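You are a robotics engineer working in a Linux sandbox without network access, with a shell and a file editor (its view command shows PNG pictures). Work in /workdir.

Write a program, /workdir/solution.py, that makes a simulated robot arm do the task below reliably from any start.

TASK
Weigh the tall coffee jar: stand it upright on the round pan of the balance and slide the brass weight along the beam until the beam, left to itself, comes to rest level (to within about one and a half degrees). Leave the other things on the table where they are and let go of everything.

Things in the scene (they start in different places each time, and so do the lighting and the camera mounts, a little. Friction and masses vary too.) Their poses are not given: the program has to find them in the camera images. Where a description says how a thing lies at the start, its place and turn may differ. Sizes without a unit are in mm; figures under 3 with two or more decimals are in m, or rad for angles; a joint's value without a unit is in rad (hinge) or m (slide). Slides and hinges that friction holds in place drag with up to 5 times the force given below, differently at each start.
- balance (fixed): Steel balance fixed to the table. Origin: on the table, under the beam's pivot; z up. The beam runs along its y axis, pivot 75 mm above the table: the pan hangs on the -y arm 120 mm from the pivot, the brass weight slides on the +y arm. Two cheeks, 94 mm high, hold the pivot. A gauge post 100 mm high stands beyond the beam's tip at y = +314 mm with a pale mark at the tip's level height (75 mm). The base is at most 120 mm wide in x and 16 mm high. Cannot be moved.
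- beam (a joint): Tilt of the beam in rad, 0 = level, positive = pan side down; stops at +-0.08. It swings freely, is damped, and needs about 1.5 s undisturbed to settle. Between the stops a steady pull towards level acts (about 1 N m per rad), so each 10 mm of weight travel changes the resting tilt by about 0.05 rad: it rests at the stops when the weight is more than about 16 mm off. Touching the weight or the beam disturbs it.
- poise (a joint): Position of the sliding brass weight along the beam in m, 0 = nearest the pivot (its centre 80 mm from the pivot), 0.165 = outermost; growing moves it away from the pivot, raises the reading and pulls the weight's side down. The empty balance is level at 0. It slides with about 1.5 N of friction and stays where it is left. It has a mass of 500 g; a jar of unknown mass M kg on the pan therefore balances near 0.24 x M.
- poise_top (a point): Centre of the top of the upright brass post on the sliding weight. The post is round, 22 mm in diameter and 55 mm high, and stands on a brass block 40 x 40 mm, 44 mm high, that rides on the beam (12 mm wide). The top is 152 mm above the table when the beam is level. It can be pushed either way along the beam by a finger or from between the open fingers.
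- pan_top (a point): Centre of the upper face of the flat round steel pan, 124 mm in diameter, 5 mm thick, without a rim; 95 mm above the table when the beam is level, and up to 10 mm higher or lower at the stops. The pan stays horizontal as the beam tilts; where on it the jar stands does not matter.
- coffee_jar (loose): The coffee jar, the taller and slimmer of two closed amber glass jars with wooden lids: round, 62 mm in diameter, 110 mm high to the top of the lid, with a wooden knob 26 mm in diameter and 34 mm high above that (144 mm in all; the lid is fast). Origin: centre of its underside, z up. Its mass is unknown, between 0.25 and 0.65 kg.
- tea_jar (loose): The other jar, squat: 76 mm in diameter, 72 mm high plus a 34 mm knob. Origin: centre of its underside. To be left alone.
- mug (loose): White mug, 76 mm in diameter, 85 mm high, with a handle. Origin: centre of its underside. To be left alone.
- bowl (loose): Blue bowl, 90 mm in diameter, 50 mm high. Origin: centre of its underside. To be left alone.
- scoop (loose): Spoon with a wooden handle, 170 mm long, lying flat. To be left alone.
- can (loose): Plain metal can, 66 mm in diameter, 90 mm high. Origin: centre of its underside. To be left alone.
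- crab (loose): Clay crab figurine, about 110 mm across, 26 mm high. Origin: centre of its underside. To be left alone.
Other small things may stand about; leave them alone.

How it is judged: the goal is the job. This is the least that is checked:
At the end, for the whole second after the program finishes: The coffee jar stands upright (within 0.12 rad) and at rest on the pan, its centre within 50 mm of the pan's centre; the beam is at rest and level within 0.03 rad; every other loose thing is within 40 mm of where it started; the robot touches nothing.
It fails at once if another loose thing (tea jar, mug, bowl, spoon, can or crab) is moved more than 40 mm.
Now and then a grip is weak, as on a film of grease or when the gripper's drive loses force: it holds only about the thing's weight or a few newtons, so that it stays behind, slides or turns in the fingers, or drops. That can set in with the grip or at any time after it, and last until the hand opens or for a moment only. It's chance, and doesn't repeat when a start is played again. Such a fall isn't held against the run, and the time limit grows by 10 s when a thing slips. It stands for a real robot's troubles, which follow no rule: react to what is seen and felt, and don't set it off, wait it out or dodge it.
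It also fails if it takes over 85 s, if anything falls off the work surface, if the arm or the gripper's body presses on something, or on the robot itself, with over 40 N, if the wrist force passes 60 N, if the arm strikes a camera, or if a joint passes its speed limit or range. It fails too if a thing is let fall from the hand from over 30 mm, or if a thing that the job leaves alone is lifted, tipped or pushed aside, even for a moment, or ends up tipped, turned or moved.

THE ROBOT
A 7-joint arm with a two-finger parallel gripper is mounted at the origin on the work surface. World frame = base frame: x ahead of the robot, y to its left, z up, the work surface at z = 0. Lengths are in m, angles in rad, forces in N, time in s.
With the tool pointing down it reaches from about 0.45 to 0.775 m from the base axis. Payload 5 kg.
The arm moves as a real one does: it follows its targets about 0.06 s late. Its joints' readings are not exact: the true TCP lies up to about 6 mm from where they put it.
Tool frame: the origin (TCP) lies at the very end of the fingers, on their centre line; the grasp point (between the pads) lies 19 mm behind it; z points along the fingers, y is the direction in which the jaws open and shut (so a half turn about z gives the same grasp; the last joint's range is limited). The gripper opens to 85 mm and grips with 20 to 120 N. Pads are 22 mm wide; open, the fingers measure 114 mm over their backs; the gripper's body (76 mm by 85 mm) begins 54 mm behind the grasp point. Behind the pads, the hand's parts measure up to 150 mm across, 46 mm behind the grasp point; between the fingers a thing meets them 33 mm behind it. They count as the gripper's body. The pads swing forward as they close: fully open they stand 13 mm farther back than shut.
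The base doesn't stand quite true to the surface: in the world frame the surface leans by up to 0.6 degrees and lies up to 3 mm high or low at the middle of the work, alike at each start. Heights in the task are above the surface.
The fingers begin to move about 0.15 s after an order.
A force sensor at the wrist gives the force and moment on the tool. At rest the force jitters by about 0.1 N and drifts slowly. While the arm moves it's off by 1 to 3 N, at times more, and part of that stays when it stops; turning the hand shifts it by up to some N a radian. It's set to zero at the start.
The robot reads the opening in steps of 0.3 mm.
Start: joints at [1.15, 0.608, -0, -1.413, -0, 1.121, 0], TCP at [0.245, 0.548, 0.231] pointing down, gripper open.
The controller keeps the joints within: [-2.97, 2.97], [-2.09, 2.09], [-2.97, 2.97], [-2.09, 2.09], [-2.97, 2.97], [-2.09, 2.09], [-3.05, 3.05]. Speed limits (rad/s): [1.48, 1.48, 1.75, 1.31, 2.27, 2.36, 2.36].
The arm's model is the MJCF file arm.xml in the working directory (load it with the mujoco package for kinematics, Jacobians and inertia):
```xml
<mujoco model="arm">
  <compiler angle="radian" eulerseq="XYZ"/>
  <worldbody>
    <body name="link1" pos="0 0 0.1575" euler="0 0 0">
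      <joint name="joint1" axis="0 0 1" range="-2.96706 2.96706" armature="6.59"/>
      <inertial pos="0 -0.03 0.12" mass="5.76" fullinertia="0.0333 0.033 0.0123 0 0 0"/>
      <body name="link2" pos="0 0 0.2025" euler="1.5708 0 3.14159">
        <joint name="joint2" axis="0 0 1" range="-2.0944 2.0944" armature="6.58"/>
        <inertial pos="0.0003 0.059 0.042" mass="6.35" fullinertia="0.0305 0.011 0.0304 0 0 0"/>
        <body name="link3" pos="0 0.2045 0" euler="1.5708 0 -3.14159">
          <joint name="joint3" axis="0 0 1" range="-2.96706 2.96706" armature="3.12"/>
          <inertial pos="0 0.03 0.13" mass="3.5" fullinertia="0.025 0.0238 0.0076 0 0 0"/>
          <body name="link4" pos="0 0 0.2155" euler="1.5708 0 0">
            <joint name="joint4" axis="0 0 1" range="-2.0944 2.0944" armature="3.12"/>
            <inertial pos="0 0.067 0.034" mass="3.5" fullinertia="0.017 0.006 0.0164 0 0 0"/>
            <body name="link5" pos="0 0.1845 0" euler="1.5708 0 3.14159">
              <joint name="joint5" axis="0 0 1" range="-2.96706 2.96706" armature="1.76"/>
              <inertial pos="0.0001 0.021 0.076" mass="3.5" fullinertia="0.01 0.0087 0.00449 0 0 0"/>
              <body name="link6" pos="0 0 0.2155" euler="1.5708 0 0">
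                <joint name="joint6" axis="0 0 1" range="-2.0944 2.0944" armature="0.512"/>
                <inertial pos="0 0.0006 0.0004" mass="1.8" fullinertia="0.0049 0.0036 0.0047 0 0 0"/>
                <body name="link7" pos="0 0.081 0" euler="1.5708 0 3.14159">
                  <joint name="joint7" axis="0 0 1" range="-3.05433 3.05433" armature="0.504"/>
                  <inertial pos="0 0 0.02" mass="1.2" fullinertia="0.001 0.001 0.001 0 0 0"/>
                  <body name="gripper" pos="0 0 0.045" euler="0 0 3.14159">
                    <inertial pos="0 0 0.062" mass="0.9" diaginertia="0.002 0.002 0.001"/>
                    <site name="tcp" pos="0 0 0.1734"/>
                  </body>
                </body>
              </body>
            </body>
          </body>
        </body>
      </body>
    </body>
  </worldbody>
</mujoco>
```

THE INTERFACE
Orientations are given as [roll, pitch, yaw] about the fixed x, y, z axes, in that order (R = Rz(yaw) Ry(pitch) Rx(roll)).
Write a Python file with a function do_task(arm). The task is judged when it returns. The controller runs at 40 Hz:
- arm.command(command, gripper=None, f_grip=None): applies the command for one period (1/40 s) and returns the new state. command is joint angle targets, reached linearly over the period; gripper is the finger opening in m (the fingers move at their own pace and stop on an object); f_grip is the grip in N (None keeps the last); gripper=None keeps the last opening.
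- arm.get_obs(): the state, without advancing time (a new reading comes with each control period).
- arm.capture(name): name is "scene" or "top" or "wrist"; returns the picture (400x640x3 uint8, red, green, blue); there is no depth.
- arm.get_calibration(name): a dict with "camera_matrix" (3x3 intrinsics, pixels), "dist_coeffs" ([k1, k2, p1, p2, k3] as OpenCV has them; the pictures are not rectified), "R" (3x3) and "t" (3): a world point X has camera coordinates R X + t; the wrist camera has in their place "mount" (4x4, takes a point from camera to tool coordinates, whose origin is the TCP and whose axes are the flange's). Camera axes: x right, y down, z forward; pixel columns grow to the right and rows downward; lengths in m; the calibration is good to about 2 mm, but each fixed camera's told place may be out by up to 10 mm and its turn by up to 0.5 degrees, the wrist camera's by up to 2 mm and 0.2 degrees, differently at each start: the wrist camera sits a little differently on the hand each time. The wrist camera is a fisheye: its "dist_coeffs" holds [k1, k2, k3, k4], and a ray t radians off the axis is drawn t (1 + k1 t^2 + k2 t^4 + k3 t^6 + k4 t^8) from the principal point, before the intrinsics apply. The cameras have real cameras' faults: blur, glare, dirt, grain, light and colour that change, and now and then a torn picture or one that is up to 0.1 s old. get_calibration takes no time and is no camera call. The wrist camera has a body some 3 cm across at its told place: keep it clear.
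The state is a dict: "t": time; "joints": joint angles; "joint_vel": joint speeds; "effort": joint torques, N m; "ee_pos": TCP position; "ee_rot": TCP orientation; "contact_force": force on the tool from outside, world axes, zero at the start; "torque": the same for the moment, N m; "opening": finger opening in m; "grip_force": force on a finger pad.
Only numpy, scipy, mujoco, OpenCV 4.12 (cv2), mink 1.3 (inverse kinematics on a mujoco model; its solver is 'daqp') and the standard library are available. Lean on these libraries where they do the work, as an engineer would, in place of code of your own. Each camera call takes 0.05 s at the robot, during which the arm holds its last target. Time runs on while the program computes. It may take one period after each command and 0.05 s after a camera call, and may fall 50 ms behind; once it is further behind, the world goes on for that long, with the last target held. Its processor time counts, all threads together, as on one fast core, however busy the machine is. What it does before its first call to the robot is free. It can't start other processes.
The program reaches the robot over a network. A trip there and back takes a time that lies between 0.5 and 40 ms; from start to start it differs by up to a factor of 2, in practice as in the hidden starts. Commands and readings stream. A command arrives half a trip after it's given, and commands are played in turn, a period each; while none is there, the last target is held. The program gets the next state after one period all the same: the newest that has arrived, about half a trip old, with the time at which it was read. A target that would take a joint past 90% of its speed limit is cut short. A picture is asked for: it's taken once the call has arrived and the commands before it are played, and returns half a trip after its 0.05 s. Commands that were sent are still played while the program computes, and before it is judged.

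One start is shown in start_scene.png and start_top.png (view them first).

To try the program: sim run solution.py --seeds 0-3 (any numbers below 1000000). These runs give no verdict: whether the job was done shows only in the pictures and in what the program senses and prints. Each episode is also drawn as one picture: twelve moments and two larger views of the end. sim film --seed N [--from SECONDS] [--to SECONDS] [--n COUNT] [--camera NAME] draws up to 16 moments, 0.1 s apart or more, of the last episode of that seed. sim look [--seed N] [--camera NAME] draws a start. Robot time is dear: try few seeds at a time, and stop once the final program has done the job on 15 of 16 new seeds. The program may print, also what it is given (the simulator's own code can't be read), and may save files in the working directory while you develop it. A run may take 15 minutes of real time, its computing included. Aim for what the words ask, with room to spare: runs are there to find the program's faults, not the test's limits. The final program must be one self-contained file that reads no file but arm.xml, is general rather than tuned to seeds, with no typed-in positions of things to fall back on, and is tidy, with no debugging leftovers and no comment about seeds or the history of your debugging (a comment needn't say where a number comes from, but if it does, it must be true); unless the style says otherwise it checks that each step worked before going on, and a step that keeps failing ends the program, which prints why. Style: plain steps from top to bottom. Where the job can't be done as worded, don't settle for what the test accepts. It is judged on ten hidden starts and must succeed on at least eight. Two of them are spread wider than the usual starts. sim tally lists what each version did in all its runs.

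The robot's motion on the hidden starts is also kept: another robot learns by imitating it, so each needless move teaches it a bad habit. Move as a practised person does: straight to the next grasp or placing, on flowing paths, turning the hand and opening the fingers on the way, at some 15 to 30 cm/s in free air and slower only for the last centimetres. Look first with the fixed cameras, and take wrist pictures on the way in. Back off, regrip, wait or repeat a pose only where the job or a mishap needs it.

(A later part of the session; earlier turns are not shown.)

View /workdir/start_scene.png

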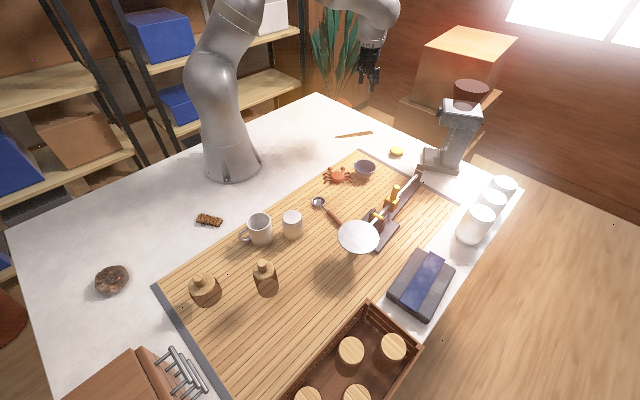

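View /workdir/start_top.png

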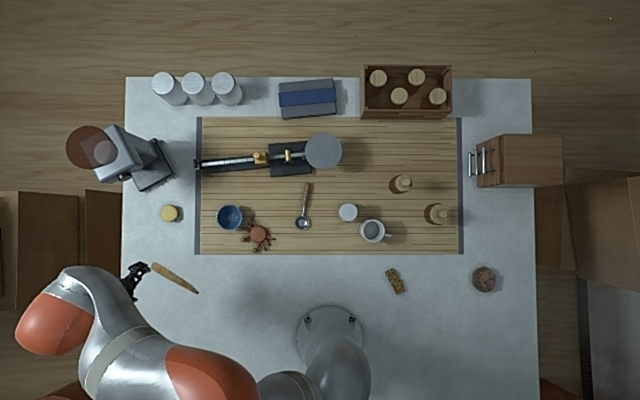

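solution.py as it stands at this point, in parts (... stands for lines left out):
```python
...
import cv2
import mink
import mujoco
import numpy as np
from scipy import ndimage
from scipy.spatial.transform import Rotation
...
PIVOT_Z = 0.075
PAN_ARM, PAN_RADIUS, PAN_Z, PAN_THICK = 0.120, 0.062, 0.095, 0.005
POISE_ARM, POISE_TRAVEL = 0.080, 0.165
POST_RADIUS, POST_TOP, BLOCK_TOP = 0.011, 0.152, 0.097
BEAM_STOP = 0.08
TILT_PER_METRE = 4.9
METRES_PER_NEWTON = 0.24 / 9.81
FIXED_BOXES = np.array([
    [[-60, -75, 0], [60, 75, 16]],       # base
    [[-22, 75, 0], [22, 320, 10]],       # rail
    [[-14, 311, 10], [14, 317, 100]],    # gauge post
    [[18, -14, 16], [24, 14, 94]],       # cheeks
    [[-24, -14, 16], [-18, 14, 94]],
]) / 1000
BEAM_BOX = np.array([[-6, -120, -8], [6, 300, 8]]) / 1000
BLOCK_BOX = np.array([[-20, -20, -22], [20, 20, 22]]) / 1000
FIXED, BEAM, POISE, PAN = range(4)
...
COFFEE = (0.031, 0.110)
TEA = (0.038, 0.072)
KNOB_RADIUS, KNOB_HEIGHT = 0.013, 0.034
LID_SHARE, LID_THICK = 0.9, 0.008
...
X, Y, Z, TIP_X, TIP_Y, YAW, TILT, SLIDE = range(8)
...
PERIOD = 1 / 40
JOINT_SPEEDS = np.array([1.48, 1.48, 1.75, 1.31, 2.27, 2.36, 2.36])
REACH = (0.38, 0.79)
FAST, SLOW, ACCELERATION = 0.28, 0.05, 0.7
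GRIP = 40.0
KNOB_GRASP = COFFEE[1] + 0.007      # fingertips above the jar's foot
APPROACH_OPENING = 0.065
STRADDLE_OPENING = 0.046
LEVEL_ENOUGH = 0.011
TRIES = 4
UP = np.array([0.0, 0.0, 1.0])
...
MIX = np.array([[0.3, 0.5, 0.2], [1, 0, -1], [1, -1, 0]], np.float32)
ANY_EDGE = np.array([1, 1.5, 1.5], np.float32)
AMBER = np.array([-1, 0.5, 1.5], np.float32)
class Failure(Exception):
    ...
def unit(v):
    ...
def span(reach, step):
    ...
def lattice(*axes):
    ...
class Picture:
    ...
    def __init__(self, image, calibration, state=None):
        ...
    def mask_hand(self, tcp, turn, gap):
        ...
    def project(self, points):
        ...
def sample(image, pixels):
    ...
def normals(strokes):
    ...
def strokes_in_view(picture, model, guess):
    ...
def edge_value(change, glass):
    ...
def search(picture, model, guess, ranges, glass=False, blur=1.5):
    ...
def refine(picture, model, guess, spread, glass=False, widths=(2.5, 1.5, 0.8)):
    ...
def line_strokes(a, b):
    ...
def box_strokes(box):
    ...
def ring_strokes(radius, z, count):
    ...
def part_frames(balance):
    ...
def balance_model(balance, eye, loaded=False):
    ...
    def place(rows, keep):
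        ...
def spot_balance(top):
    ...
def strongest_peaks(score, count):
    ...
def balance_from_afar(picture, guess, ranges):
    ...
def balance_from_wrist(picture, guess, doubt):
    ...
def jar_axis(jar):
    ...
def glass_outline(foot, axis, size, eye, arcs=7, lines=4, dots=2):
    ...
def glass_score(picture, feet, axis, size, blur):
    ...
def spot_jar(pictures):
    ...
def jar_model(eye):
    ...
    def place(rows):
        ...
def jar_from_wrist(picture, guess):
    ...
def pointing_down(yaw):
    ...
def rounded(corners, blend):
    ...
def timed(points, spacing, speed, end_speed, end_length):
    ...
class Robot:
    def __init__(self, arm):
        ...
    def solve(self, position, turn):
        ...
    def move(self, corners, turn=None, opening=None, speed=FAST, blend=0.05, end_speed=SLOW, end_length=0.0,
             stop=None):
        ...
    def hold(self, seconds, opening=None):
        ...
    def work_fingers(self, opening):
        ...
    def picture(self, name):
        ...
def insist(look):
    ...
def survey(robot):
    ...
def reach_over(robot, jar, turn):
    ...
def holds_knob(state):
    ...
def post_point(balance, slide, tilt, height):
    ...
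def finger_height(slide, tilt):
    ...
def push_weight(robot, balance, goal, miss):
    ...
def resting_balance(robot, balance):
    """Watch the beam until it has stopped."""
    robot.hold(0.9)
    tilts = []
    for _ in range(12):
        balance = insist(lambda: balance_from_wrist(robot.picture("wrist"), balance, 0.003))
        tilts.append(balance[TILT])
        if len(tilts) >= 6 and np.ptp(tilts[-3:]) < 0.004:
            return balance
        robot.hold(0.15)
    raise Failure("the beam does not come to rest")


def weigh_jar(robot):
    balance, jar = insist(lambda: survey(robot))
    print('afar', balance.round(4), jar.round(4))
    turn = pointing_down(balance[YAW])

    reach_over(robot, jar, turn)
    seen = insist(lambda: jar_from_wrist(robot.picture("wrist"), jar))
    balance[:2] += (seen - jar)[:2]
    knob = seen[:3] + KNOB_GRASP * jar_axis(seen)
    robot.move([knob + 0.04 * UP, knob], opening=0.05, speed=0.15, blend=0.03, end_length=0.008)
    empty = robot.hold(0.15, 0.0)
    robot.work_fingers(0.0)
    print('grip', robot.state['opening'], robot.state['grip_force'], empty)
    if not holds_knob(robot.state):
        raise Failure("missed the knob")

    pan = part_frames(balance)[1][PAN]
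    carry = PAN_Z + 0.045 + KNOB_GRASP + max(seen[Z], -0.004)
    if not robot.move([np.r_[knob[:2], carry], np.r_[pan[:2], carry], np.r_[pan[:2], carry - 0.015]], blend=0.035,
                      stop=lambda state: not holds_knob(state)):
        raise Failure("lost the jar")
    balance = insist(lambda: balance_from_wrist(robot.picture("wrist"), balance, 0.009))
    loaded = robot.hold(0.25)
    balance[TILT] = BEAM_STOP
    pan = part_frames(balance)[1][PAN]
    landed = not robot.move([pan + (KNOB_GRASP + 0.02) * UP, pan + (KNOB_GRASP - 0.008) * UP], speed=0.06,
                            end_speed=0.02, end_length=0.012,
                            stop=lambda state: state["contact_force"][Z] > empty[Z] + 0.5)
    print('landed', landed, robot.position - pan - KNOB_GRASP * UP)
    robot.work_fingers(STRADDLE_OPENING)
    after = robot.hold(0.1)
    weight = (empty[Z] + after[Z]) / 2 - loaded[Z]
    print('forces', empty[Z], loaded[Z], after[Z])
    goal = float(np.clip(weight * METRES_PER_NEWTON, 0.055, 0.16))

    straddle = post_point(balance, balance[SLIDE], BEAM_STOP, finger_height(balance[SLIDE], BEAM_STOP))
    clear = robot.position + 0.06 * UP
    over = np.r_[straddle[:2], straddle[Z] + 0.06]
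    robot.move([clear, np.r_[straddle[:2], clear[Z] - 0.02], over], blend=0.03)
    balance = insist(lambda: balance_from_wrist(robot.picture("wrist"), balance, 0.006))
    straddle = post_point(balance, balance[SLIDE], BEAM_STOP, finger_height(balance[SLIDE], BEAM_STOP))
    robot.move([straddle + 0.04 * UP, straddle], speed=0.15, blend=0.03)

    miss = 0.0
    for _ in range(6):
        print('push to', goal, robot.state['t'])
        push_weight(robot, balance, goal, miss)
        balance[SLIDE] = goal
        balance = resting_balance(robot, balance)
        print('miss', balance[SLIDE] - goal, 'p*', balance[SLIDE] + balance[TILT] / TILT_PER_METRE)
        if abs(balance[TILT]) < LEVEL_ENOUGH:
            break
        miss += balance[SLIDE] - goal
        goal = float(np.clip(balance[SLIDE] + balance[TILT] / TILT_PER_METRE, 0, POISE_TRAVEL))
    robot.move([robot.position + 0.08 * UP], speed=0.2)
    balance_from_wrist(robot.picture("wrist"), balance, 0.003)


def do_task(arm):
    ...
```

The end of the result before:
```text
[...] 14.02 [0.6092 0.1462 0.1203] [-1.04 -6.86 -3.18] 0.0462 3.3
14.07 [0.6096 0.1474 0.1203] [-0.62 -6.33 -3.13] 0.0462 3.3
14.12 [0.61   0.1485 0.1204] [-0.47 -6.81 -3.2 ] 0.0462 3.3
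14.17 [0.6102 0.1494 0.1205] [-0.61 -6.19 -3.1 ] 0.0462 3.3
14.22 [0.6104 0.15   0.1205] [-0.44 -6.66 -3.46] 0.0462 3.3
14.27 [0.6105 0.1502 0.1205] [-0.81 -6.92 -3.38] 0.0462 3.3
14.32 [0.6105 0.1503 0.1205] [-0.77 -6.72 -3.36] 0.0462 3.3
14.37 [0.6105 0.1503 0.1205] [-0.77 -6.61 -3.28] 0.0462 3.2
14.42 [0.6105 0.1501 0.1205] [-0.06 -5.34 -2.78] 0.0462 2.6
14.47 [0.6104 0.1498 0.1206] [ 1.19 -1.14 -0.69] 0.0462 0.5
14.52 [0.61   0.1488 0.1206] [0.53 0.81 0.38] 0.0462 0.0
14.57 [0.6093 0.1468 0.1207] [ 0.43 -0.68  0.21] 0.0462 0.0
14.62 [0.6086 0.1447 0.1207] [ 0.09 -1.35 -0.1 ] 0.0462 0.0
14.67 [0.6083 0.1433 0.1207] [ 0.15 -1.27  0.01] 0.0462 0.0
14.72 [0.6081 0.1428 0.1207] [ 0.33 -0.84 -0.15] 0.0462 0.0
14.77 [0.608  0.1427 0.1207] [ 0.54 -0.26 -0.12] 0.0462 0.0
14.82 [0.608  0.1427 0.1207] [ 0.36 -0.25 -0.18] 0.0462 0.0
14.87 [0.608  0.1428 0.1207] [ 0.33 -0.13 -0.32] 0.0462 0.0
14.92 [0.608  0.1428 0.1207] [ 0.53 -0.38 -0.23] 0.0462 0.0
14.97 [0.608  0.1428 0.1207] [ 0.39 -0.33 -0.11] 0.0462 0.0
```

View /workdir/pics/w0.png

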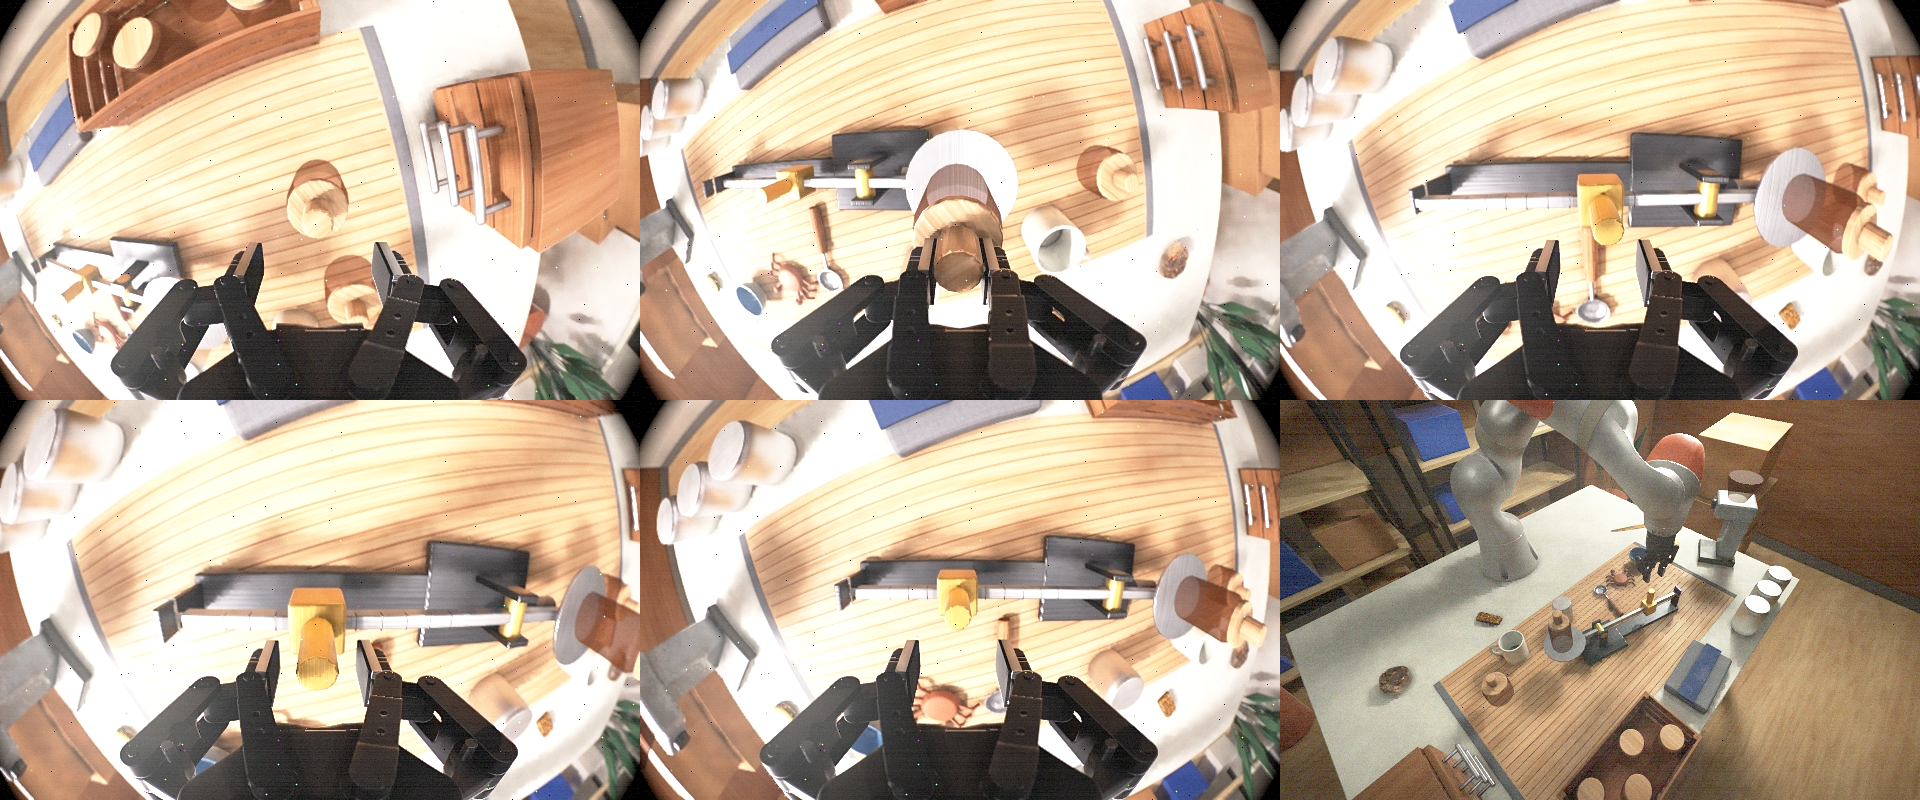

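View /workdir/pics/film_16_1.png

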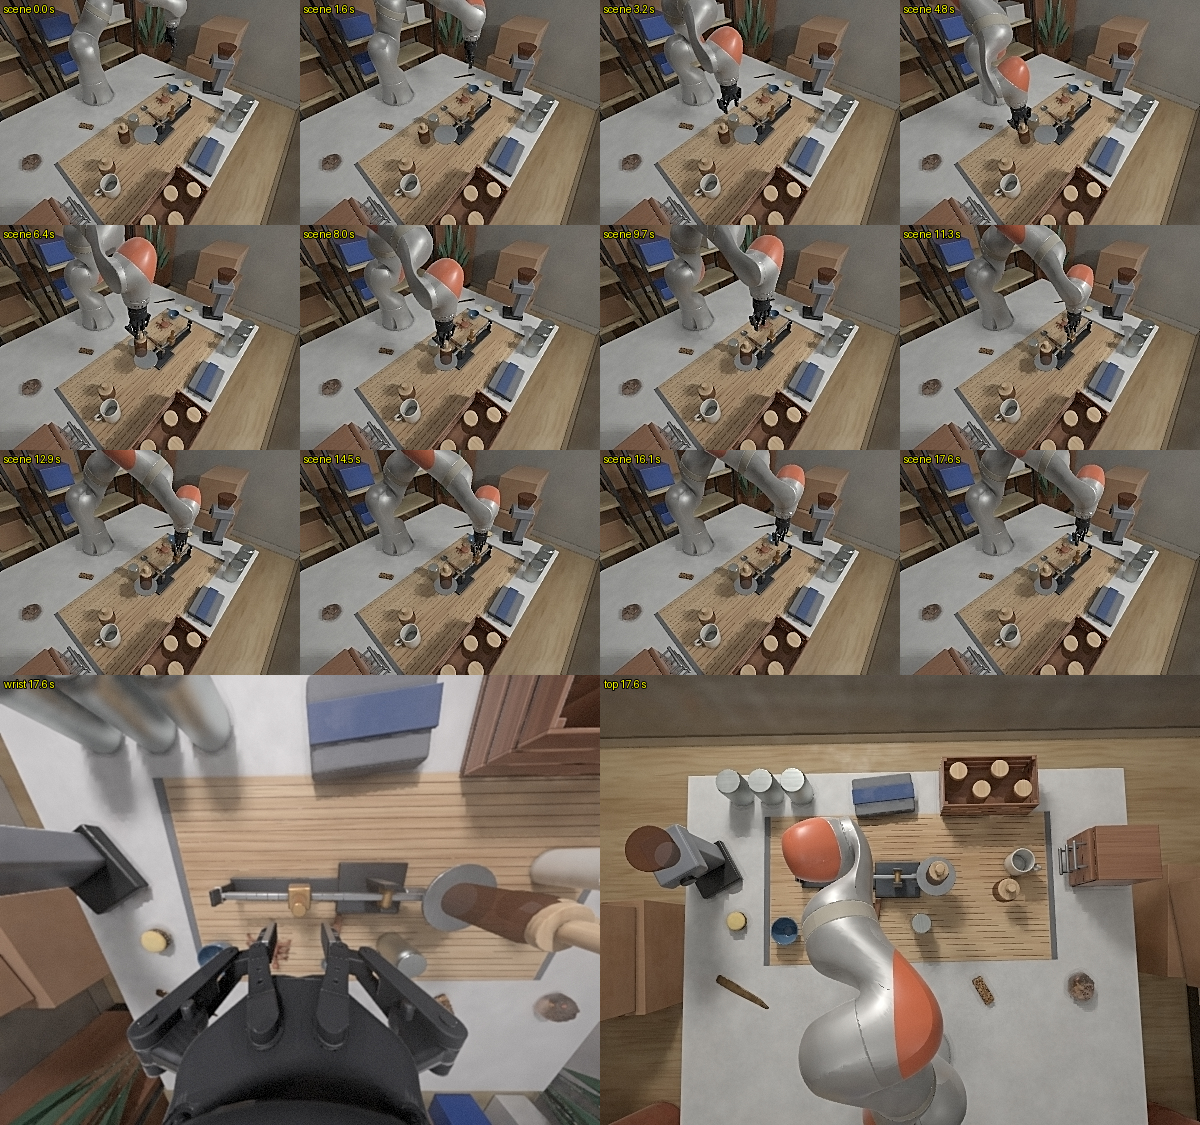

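```bash
cd /workdir; python - <<'E'
s=open('solution.py').read()
s=s.replace("    knob = seen[:3] + KNOB_GRASP * jar_axis(seen)\n","    seen[Z] += 0.008\n    knob = seen[:3] + KNOB_GRASP * jar_axis(seen)\n")
s=s.replace("len(tilts) >= 6","len(tilts) >= 4").replace("robot.hold(0.9)","robot.hold(0.4)")
open('solution.py','w').write(s)
E
cat solution.py wrap_tail.py > dev.py; sim run dev.py --seeds 2-7
```

```text
seed 2: ran (20.07 s, 0.38 s of it while the program computed)
  peaks (forces smoothed over 0.04 s; joint_speed as a share of its limit): {'wrist_N': 6.8, 'joint_speed': 0.65}
  printed:
    data/r_1799220641_5657.pkl
    jar [0.9  0.62 0.54 0.48 0.42 0.41 0.3  0.46] [ 0.47  0.1   0.07 -0.3   0.15  0.09  0.07  0.17]
    afar [ 0.469   0.046   0.      0.      0.     -0.2611 -0.0799  0.0393] [ 0.595 -0.277  0.     0.     0.   ]
    jarw [ 0.5804 -0.2805 -0.0084 -0.0022  0.0007] 0.81 0.62
    grip 0.024637 39.23779249191284 [-0.25286754 -0.06994938 -0.12164072]
    bal [ 0.4571  0.0417 -0.0062 -0.0031  0.0045 -0.2641 -0.0792  0.0411] [0.71, 0.66, 0.75, 0.83]
    landed True [-0.00071701  0.00013975  0.01992277]
    forces -0.12164071656657623 -4.844017095372925 0.03537228395589938
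    bal [ 0.4586  0.0376 -0.0036 -0.0009 -0.0062 -0.2699  0.0803  0.0399] [0.63, 0.66, 0.73, 0.8]
    push to 0.11745279214844247 12.0
    bal [ 0.4585  0.0365 -0.001  -0.0022 -0.0087 -0.2713  0.0176  0.1204] [0.57, 0.64, 0.63, 0.71]
    bal [ 0.4587  0.0371 -0.001  -0.0054 -0.0094 -0.2701  0.0161  0.1193] [0.57, 0.64, 0.67, 0.71]
    bal [ 0.4587  0.037  -0.0011 -0.0068 -0.0091 -0.2698  0.0192  0.1193] [0.57, 0.66, 0.66, 0.71]
    bal [ 0.4589  0.0373 -0.0009 -0.008  -0.0094 -0.269   0.019   0.1186] [0.55, 0.65, 0.73, 0.7]
    miss 0.0011567560313107128 p* 0.12249167230354917
    push to 0.12249167230354917 15.0667
    bal [ 0.4588  0.0381 -0.0011 -0.0106 -0.0065 -0.267   0.0069  0.1194] [0.5, 0.66, 0.74, 0.65]
    bal [ 0.4588  0.038  -0.0011 -0.0121 -0.0048 -0.2667  0.0088  0.1194] [0.51, 0.65, 0.73, 0.67]
    bal [ 0.4587  0.0379 -0.0012 -0.013  -0.0045 -0.2665  0.0093  0.1194] [0.51, 0.66, 0.73, 0.66]
    bal [ 0.4587  0.0379 -0.0011 -0.0135 -0.0037 -0.2667  0.0097  0.1194] [0.51, 0.65, 0.74, 0.66]
    miss -0.0031099836633368128 p* 0.12135372033582675
    bal [ 0.458   0.0351 -0.0009 -0.0153 -0.0068 -0.2701  0.0188  0.1217] [0.67, 0.72, 0.72, 0.77]
seed 3: ran (26.12 s, 0.33 s of it while the program computed)
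  peaks (forces smoothed over 0.04 s; joint_speed as a share of its limit): {'wrist_N': 12.94, 'joint_speed': 0.66}
  printed:
    data/r_1799220641_8832.pkl
    jar [0.79 0.56 0.53 0.51 0.4  0.4  0.43 0.34] [ 0.41  0.17 -0.01  0.1   0.01  0.17 -0.38  0.05]
    afar [ 0.6434 -0.0317 -0.     -0.      0.     -0.0525 -0.0801  0.042 ] [ 0.488 -0.161  0.     0.     0.   ]
    jarw [ 0.4777 -0.1584 -0.0096 -0.0029  0.0024] 0.85 0.74
    grip 0.024637 39.080591797828674 [-0.25984742 -0.01621218 -0.39889168]
    bal [ 0.6354 -0.0285 -0.0041  0.0043  0.0072 -0.058  -0.0841  0.0446] [0.78, 0.75, 0.76, 0.85]
    landed True [-0.0000529  -0.00000508  0.00039263]
    forces -0.39889168156500837 -3.6406777335768177 -0.4577371311217956
    bal [ 0.6367 -0.0319 -0.0025  0.0059  0.001  -0.062   0.0782  0.0431] [0.74, 0.74, 0.73, 0.82]
    push to 0.07858992849500711 11.4417
    bal [ 0.6372 -0.032  -0.002   0.0045 -0.0033 -0.0611  0.0238  0.0788] [0.66, 0.69, 0.77, 0.79]
    bal [ 0.6373 -0.0321 -0.0019  0.0035 -0.0051 -0.0614  0.0244  0.0789] [0.66, 0.7, 0.77, 0.76]
    bal [ 0.6374 -0.0321 -0.0019  0.0043 -0.0055 -0.0608  0.0232  0.0789] [0.66, 0.69, 0.76, 0.8]
    bal [ 0.6374 -0.0321 -0.002   0.0046 -0.0054 -0.0611  0.0234  0.079 ] [0.67, 0.7, 0.75, 0.79]
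    miss 0.0004507476970672386 p* 0.08381821533141243
    push to 0.08381821533141243 14.1167
    bal [ 0.6376 -0.0317 -0.0018  0.0017 -0.0015 -0.061   0.0184  0.0814] [0.64, 0.68, 0.68, 0.74]
    bal [ 0.6375 -0.0314 -0.0018 -0.0001  0.0002 -0.0605  0.0188  0.0809] [0.63, 0.68, 0.7, 0.73]
    bal [ 0.6375 -0.0314 -0.0017 -0.0009 -0.0005 -0.0601  0.0182  0.0807] [0.62, 0.68, 0.72, 0.76]
    bal [ 0.6376 -0.0314 -0.0015 -0.0015 -0.0005 -0.0598  0.0179  0.0806] [0.64, 0.68, 0.72, 0.78]
    miss -0.0032028546968476818 p* 0.08426802970392105
    push to 0.08426802970392105 16.5333
    bal [ 0.6375 -0.0313 -0.0014 -0.0023  0.0004 -0.0601 -0.0114  0.0863] [0.63, 0.7, 0.71, 0.75]
    bal [ 0.6375 -0.0312 -0.0014 -0.0032 -0.0002 -0.0597 -0.0118  0.086 ] [0.63, 0.7, 0.73, 0.74]
    bal [ 0.6377 -0.0314 -0.0012 -0.0026 -0.0009 -0.0602 -0.0107  0.0863] [0.62, 0.7, 0.69, 0.77]
    bal [ 0.6377 -0.0312 -0.0013 -0.0032 -0.0012 -0.0596 -0.0114  0.0861] [0.62, 0.7, 0.7, 0.77]
    miss 0.0018115892184414756 p* 0.08375090073086273
    push to 0.08375090073086273 18.9417
    bal [ 0.6376 -0.0312 -0.0013 -0.0031 -0.0017 -0.0594 -0.0124  0.0859] [0.62, 0.69, 0.74, 0.77]
    bal [ 0.6377 -0.0312 -0.0012 -0.003  -0.0022 -0.0596 -0.0122  0.0859] [0.62, 0.69, 0.72, 0.77]
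    bal [ 0.6375 -0.0312 -0.0014 -0.0027 -0.0019 -0.0595 -0.0141  0.0859] [0.63, 0.7, 0.74, 0.77]
    bal [ 0.6375 -0.0314 -0.0014 -0.0018 -0.0012 -0.0597 -0.0145  0.0861] [0.61, 0.7, 0.74, 0.77]
    miss 0.0023605110395918255 p* 0.08316053986965159
    push to 0.08316053986965159 21.2917
    bal [ 0.6376 -0.0312 -0.0014 -0.0021 -0.0032 -0.0594  0.0019  0.0827] [0.63, 0.68, 0.74, 0.79]
    bal [ 0.6375 -0.0312 -0.0015 -0.0018 -0.003  -0.0593  0.0017  0.0828] [0.62, 0.67, 0.74, 0.79]
    bal [ 0.6376 -0.0313 -0.0015 -0.0017 -0.0031 -0.0594  0.0013  0.0829] [0.62, 0.67, 0.75, 0.79]
    bal [ 0.6376 -0.0313 -0.0014 -0.0017 -0.0039 -0.0594  0.0006  0.0829] [0.62, 0.68, 0.75, 0.8]
    miss -0.0003083248455350851 p* 0.08297006842245326
    bal [ 0.6367 -0.0321 -0.0014  0.0028 -0.0018 -0.0615  0.0011  0.084 ] [0.74, 0.71, 0.71, 0.82]
seed 4: ran (19.65 s, 0.33 s of it while the program computed)
  peaks (forces smoothed over 0.04 s; joint_speed as a share of its limit): {'wrist_N': 16.42, 'joint_speed': 0.38}
  printed:
    data/r_1799220641_3325.pkl
    jar [0.83 0.56 0.51 0.53 0.47 0.34 0.35 0.33] [ 0.31  0.1   0.05  0.21 -0.31  0.15 -0.05  0.09]
    afar [ 0.5989 -0.0196  0.      0.      0.     -0.2688 -0.0798  0.0262] [ 0.518 -0.289  0.     0.     0.   ]
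    jarw [ 0.5182 -0.2912 -0.0101 -0.0026  0.0027] 0.84 0.65
    grip 0.024637 39.10889804363251 [0.22327985 0.40897643 0.09102803]
    bal [ 0.6007 -0.0229 -0.007  -0.0011  0.0034 -0.2682 -0.0741  0.0285] [0.72, 0.73, 0.75, 0.86]
    landed True [-0.00006109  0.00003801  0.00196127]
    forces 0.09102803093714658 -3.5807196507394012 0.24127229814922865
    bal [ 0.6016 -0.0258 -0.0048  0.0017  0.004  -0.2701  0.0745  0.0273] [0.74, 0.69, 0.75, 0.84]
    push to 0.09166653982342723 11.8583
    bal [ 0.6023 -0.0261 -0.0036 -0.0001  0.0034 -0.2701 -0.0221  0.0925] [0.65, 0.66, 0.7, 0.8]
    bal [ 0.6023 -0.0261 -0.0037 -0.0012  0.0035 -0.2699 -0.0221  0.0923] [0.65, 0.67, 0.7, 0.8]
    bal [ 0.6023 -0.0261 -0.0037 -0.0013  0.0026 -0.2701 -0.0217  0.0923] [0.65, 0.67, 0.71, 0.79]
    bal [ 0.6024 -0.026  -0.0036 -0.0022  0.003  -0.2698 -0.0205  0.0921] [0.65, 0.66, 0.7, 0.8]
    miss 0.00046711032476601244 p* 0.08794312888400423
    push to 0.08794312888400423 14.7833
    bal [ 0.6021 -0.026  -0.0034 -0.0011  0.0051 -0.2704  0.0033  0.0889] [0.64, 0.65, 0.65, 0.8]
    bal [ 0.602  -0.0261 -0.0035 -0.0005  0.0053 -0.2712  0.0047  0.0891] [0.64, 0.66, 0.61, 0.77]
    bal [ 0.602  -0.0261 -0.0034 -0.0008  0.0056 -0.2713  0.0056  0.0892] [0.64, 0.66, 0.64, 0.79]
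    bal [ 0.602  -0.026  -0.0034 -0.001   0.0056 -0.2709  0.0042  0.0891] [0.66, 0.66, 0.65, 0.79]
    miss 0.0011122858319277118 p* 0.08991391157389592
    bal [ 0.602  -0.0265 -0.0035  0.0018  0.0028 -0.2704 -0.0019  0.0888] [0.72, 0.75, 0.67, 0.83]
seed 5: ran (7.54 s, 0.32 s of it while the program computed)
  peaks (forces smoothed over 0.04 s; joint_speed as a share of its limit): {'wrist_N': 5.57, 'joint_speed': 0.37}
  printed:
    data/r_1799220641_0665.pkl
    jar [0.84 0.49 0.42 0.4  0.38 0.4  0.37 0.36] [ 0.45  0.01  0.02  0.02  0.07  0.11 -0.01 -0.45]
    afar [ 0.565   0.1044 -0.     -0.      0.     -0.1849 -0.08    0.0196] [ 0.567 -0.236  0.     0.     0.   ]
    jarw [ 0.563  -0.2388 -0.009  -0.0028  0.0013] 0.85 0.67
    grip 0.024637 39.105042815208435 [0.44563658 0.07772991 0.09887713]
    Stopped: lost the jar
seed 6: ran (7.49 s, 0.28 s of it while the program computed)
  peaks (forces smoothed over 0.04 s; joint_speed as a share of its limit): {'wrist_N': 5.45, 'joint_speed': 0.37}
  printed:
    data/r_1799220654_2823.pkl
    jar [0.82 0.49 0.52 0.44 0.35 0.39 0.39 0.32] [ 0.39  0.17  0.09 -0.03 -0.46 -0.02  0.08  0.03]
    afar [ 0.4856 -0.0655  0.      0.     -0.     -0.1381 -0.0799  0.0593] [ 0.562 -0.261  0.     0.     0.   ]
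    jarw [ 0.5537 -0.2627 -0.0052  0.0005  0.0019] 0.69 0.66
    grip 0.024637 39.06706631183624 [-0.04713725 -0.3076403  -0.06732308]
    Stopped: lost the jar
seed 7: ran (21.44 s, 0.28 s of it while the program computed)
  peaks (forces smoothed over 0.04 s; joint_speed as a share of its limit): {'wrist_N': 14.15, 'joint_speed': 0.66}
  printed:
    data/r_1799220659_4695.pkl
    jar [0.74 0.51 0.48 0.45 0.42 0.35 0.29 0.27] [ 0.36  0.04  0.07  0.09 -0.38 -0.04  0.11  0.  ]
    afar [ 0.6535 -0.0545 -0.      0.      0.     -0.2022 -0.0799  0.0307] [ 0.402 -0.115  0.     0.     0.   ]
    jarw [ 0.3957 -0.1179 -0.0084 -0.002   0.0028] 0.83 0.57
    grip 0.024637 39.00342106819153 [ 0.03315747 -0.10321718  0.07302938]
    bal [ 0.6484 -0.0566 -0.0052 -0.004   0.0039 -0.2099 -0.0728  0.0337] [0.72, 0.74, 0.75, 0.84]
    landed True [-0.00001694 -0.00003747  0.00125209]
    forces 0.07302938494370385 -3.15249288224922 -0.02621147683294759
    bal [ 0.6494 -0.0592 -0.0027  0.0001  0.0053 -0.2097  0.0761  0.032 ] [0.68, 0.7, 0.77, 0.82]
    push to 0.07769790425210026 11.4083
    bal [ 0.6498 -0.0598 -0.002   0.0005  0.0043 -0.2113  0.0239  0.0802] [0.64, 0.62, 0.66, 0.7]
    bal [ 0.6499 -0.0598 -0.0019  0.001   0.0039 -0.2109  0.0224  0.0802] [0.62, 0.64, 0.67, 0.72]
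    bal [ 0.6499 -0.0598 -0.0019  0.0008  0.0035 -0.211   0.0228  0.0802] [0.63, 0.64, 0.66, 0.73]
    bal [ 0.6499 -0.0599 -0.002   0.0008  0.0043 -0.2104  0.0229  0.0803] [0.62, 0.65, 0.66, 0.73]
    miss 0.0025703051088335344 p* 0.08495040169408338
    push to 0.08495040169408338 14.175
    bal [ 0.6499 -0.0597 -0.0015 -0.0016  0.0059 -0.2109  0.0149  0.0816] [0.6, 0.61, 0.65, 0.73]
    bal [ 0.6499 -0.0595 -0.0014 -0.0031  0.0059 -0.2109  0.0147  0.0812] [0.6, 0.6, 0.68, 0.71]
    bal [ 0.65   -0.0595 -0.0012 -0.0045  0.0067 -0.2103  0.0152  0.081 ] [0.6, 0.6, 0.67, 0.76]
    bal [ 0.65   -0.0597 -0.001  -0.0045  0.0066 -0.2103  0.0156  0.0812] [0.6, 0.6, 0.66, 0.74]
    miss -0.003753564972050427 p* 0.08438969947308914
    push to 0.08438969947308914 16.5917
    bal [ 0.6501 -0.0594 -0.0009 -0.0053  0.0083 -0.2107 -0.0061  0.0859] [0.61, 0.61, 0.65, 0.76]
    bal [ 0.6501 -0.0594 -0.0006 -0.0063  0.0103 -0.2106 -0.0039  0.0858] [0.6, 0.61, 0.66, 0.76]
    bal [ 0.65   -0.0595 -0.0007 -0.006   0.0106 -0.2107 -0.0039  0.086 ] [0.6, 0.61, 0.65, 0.78]
    bal [ 0.6501 -0.0595 -0.0005 -0.0068  0.0114 -0.2107 -0.0016  0.086 ] [0.62, 0.62, 0.64, 0.77]
    miss 0.0016372120504919152 p* 0.08569487220929303
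    bal [ 0.6495 -0.0601 -0.0013 -0.0019  0.0046 -0.2105 -0.0166  0.0857] [0.71, 0.71, 0.7, 0.84]
seed 2 drawn, picture: /workdir/pics/film_22_2.png
seed 3 drawn, picture: /workdir/pics/film_22_3.png
seed 4 drawn, picture: /workdir/pics/film_22_4.png
seed 5 drawn, picture: /workdir/pics/film_22_5.png
seed 6 drawn, picture: /workdir/pics/film_22_6.png
seed 7 drawn, picture: /workdir/pics/film_22_7.png
6 run
```

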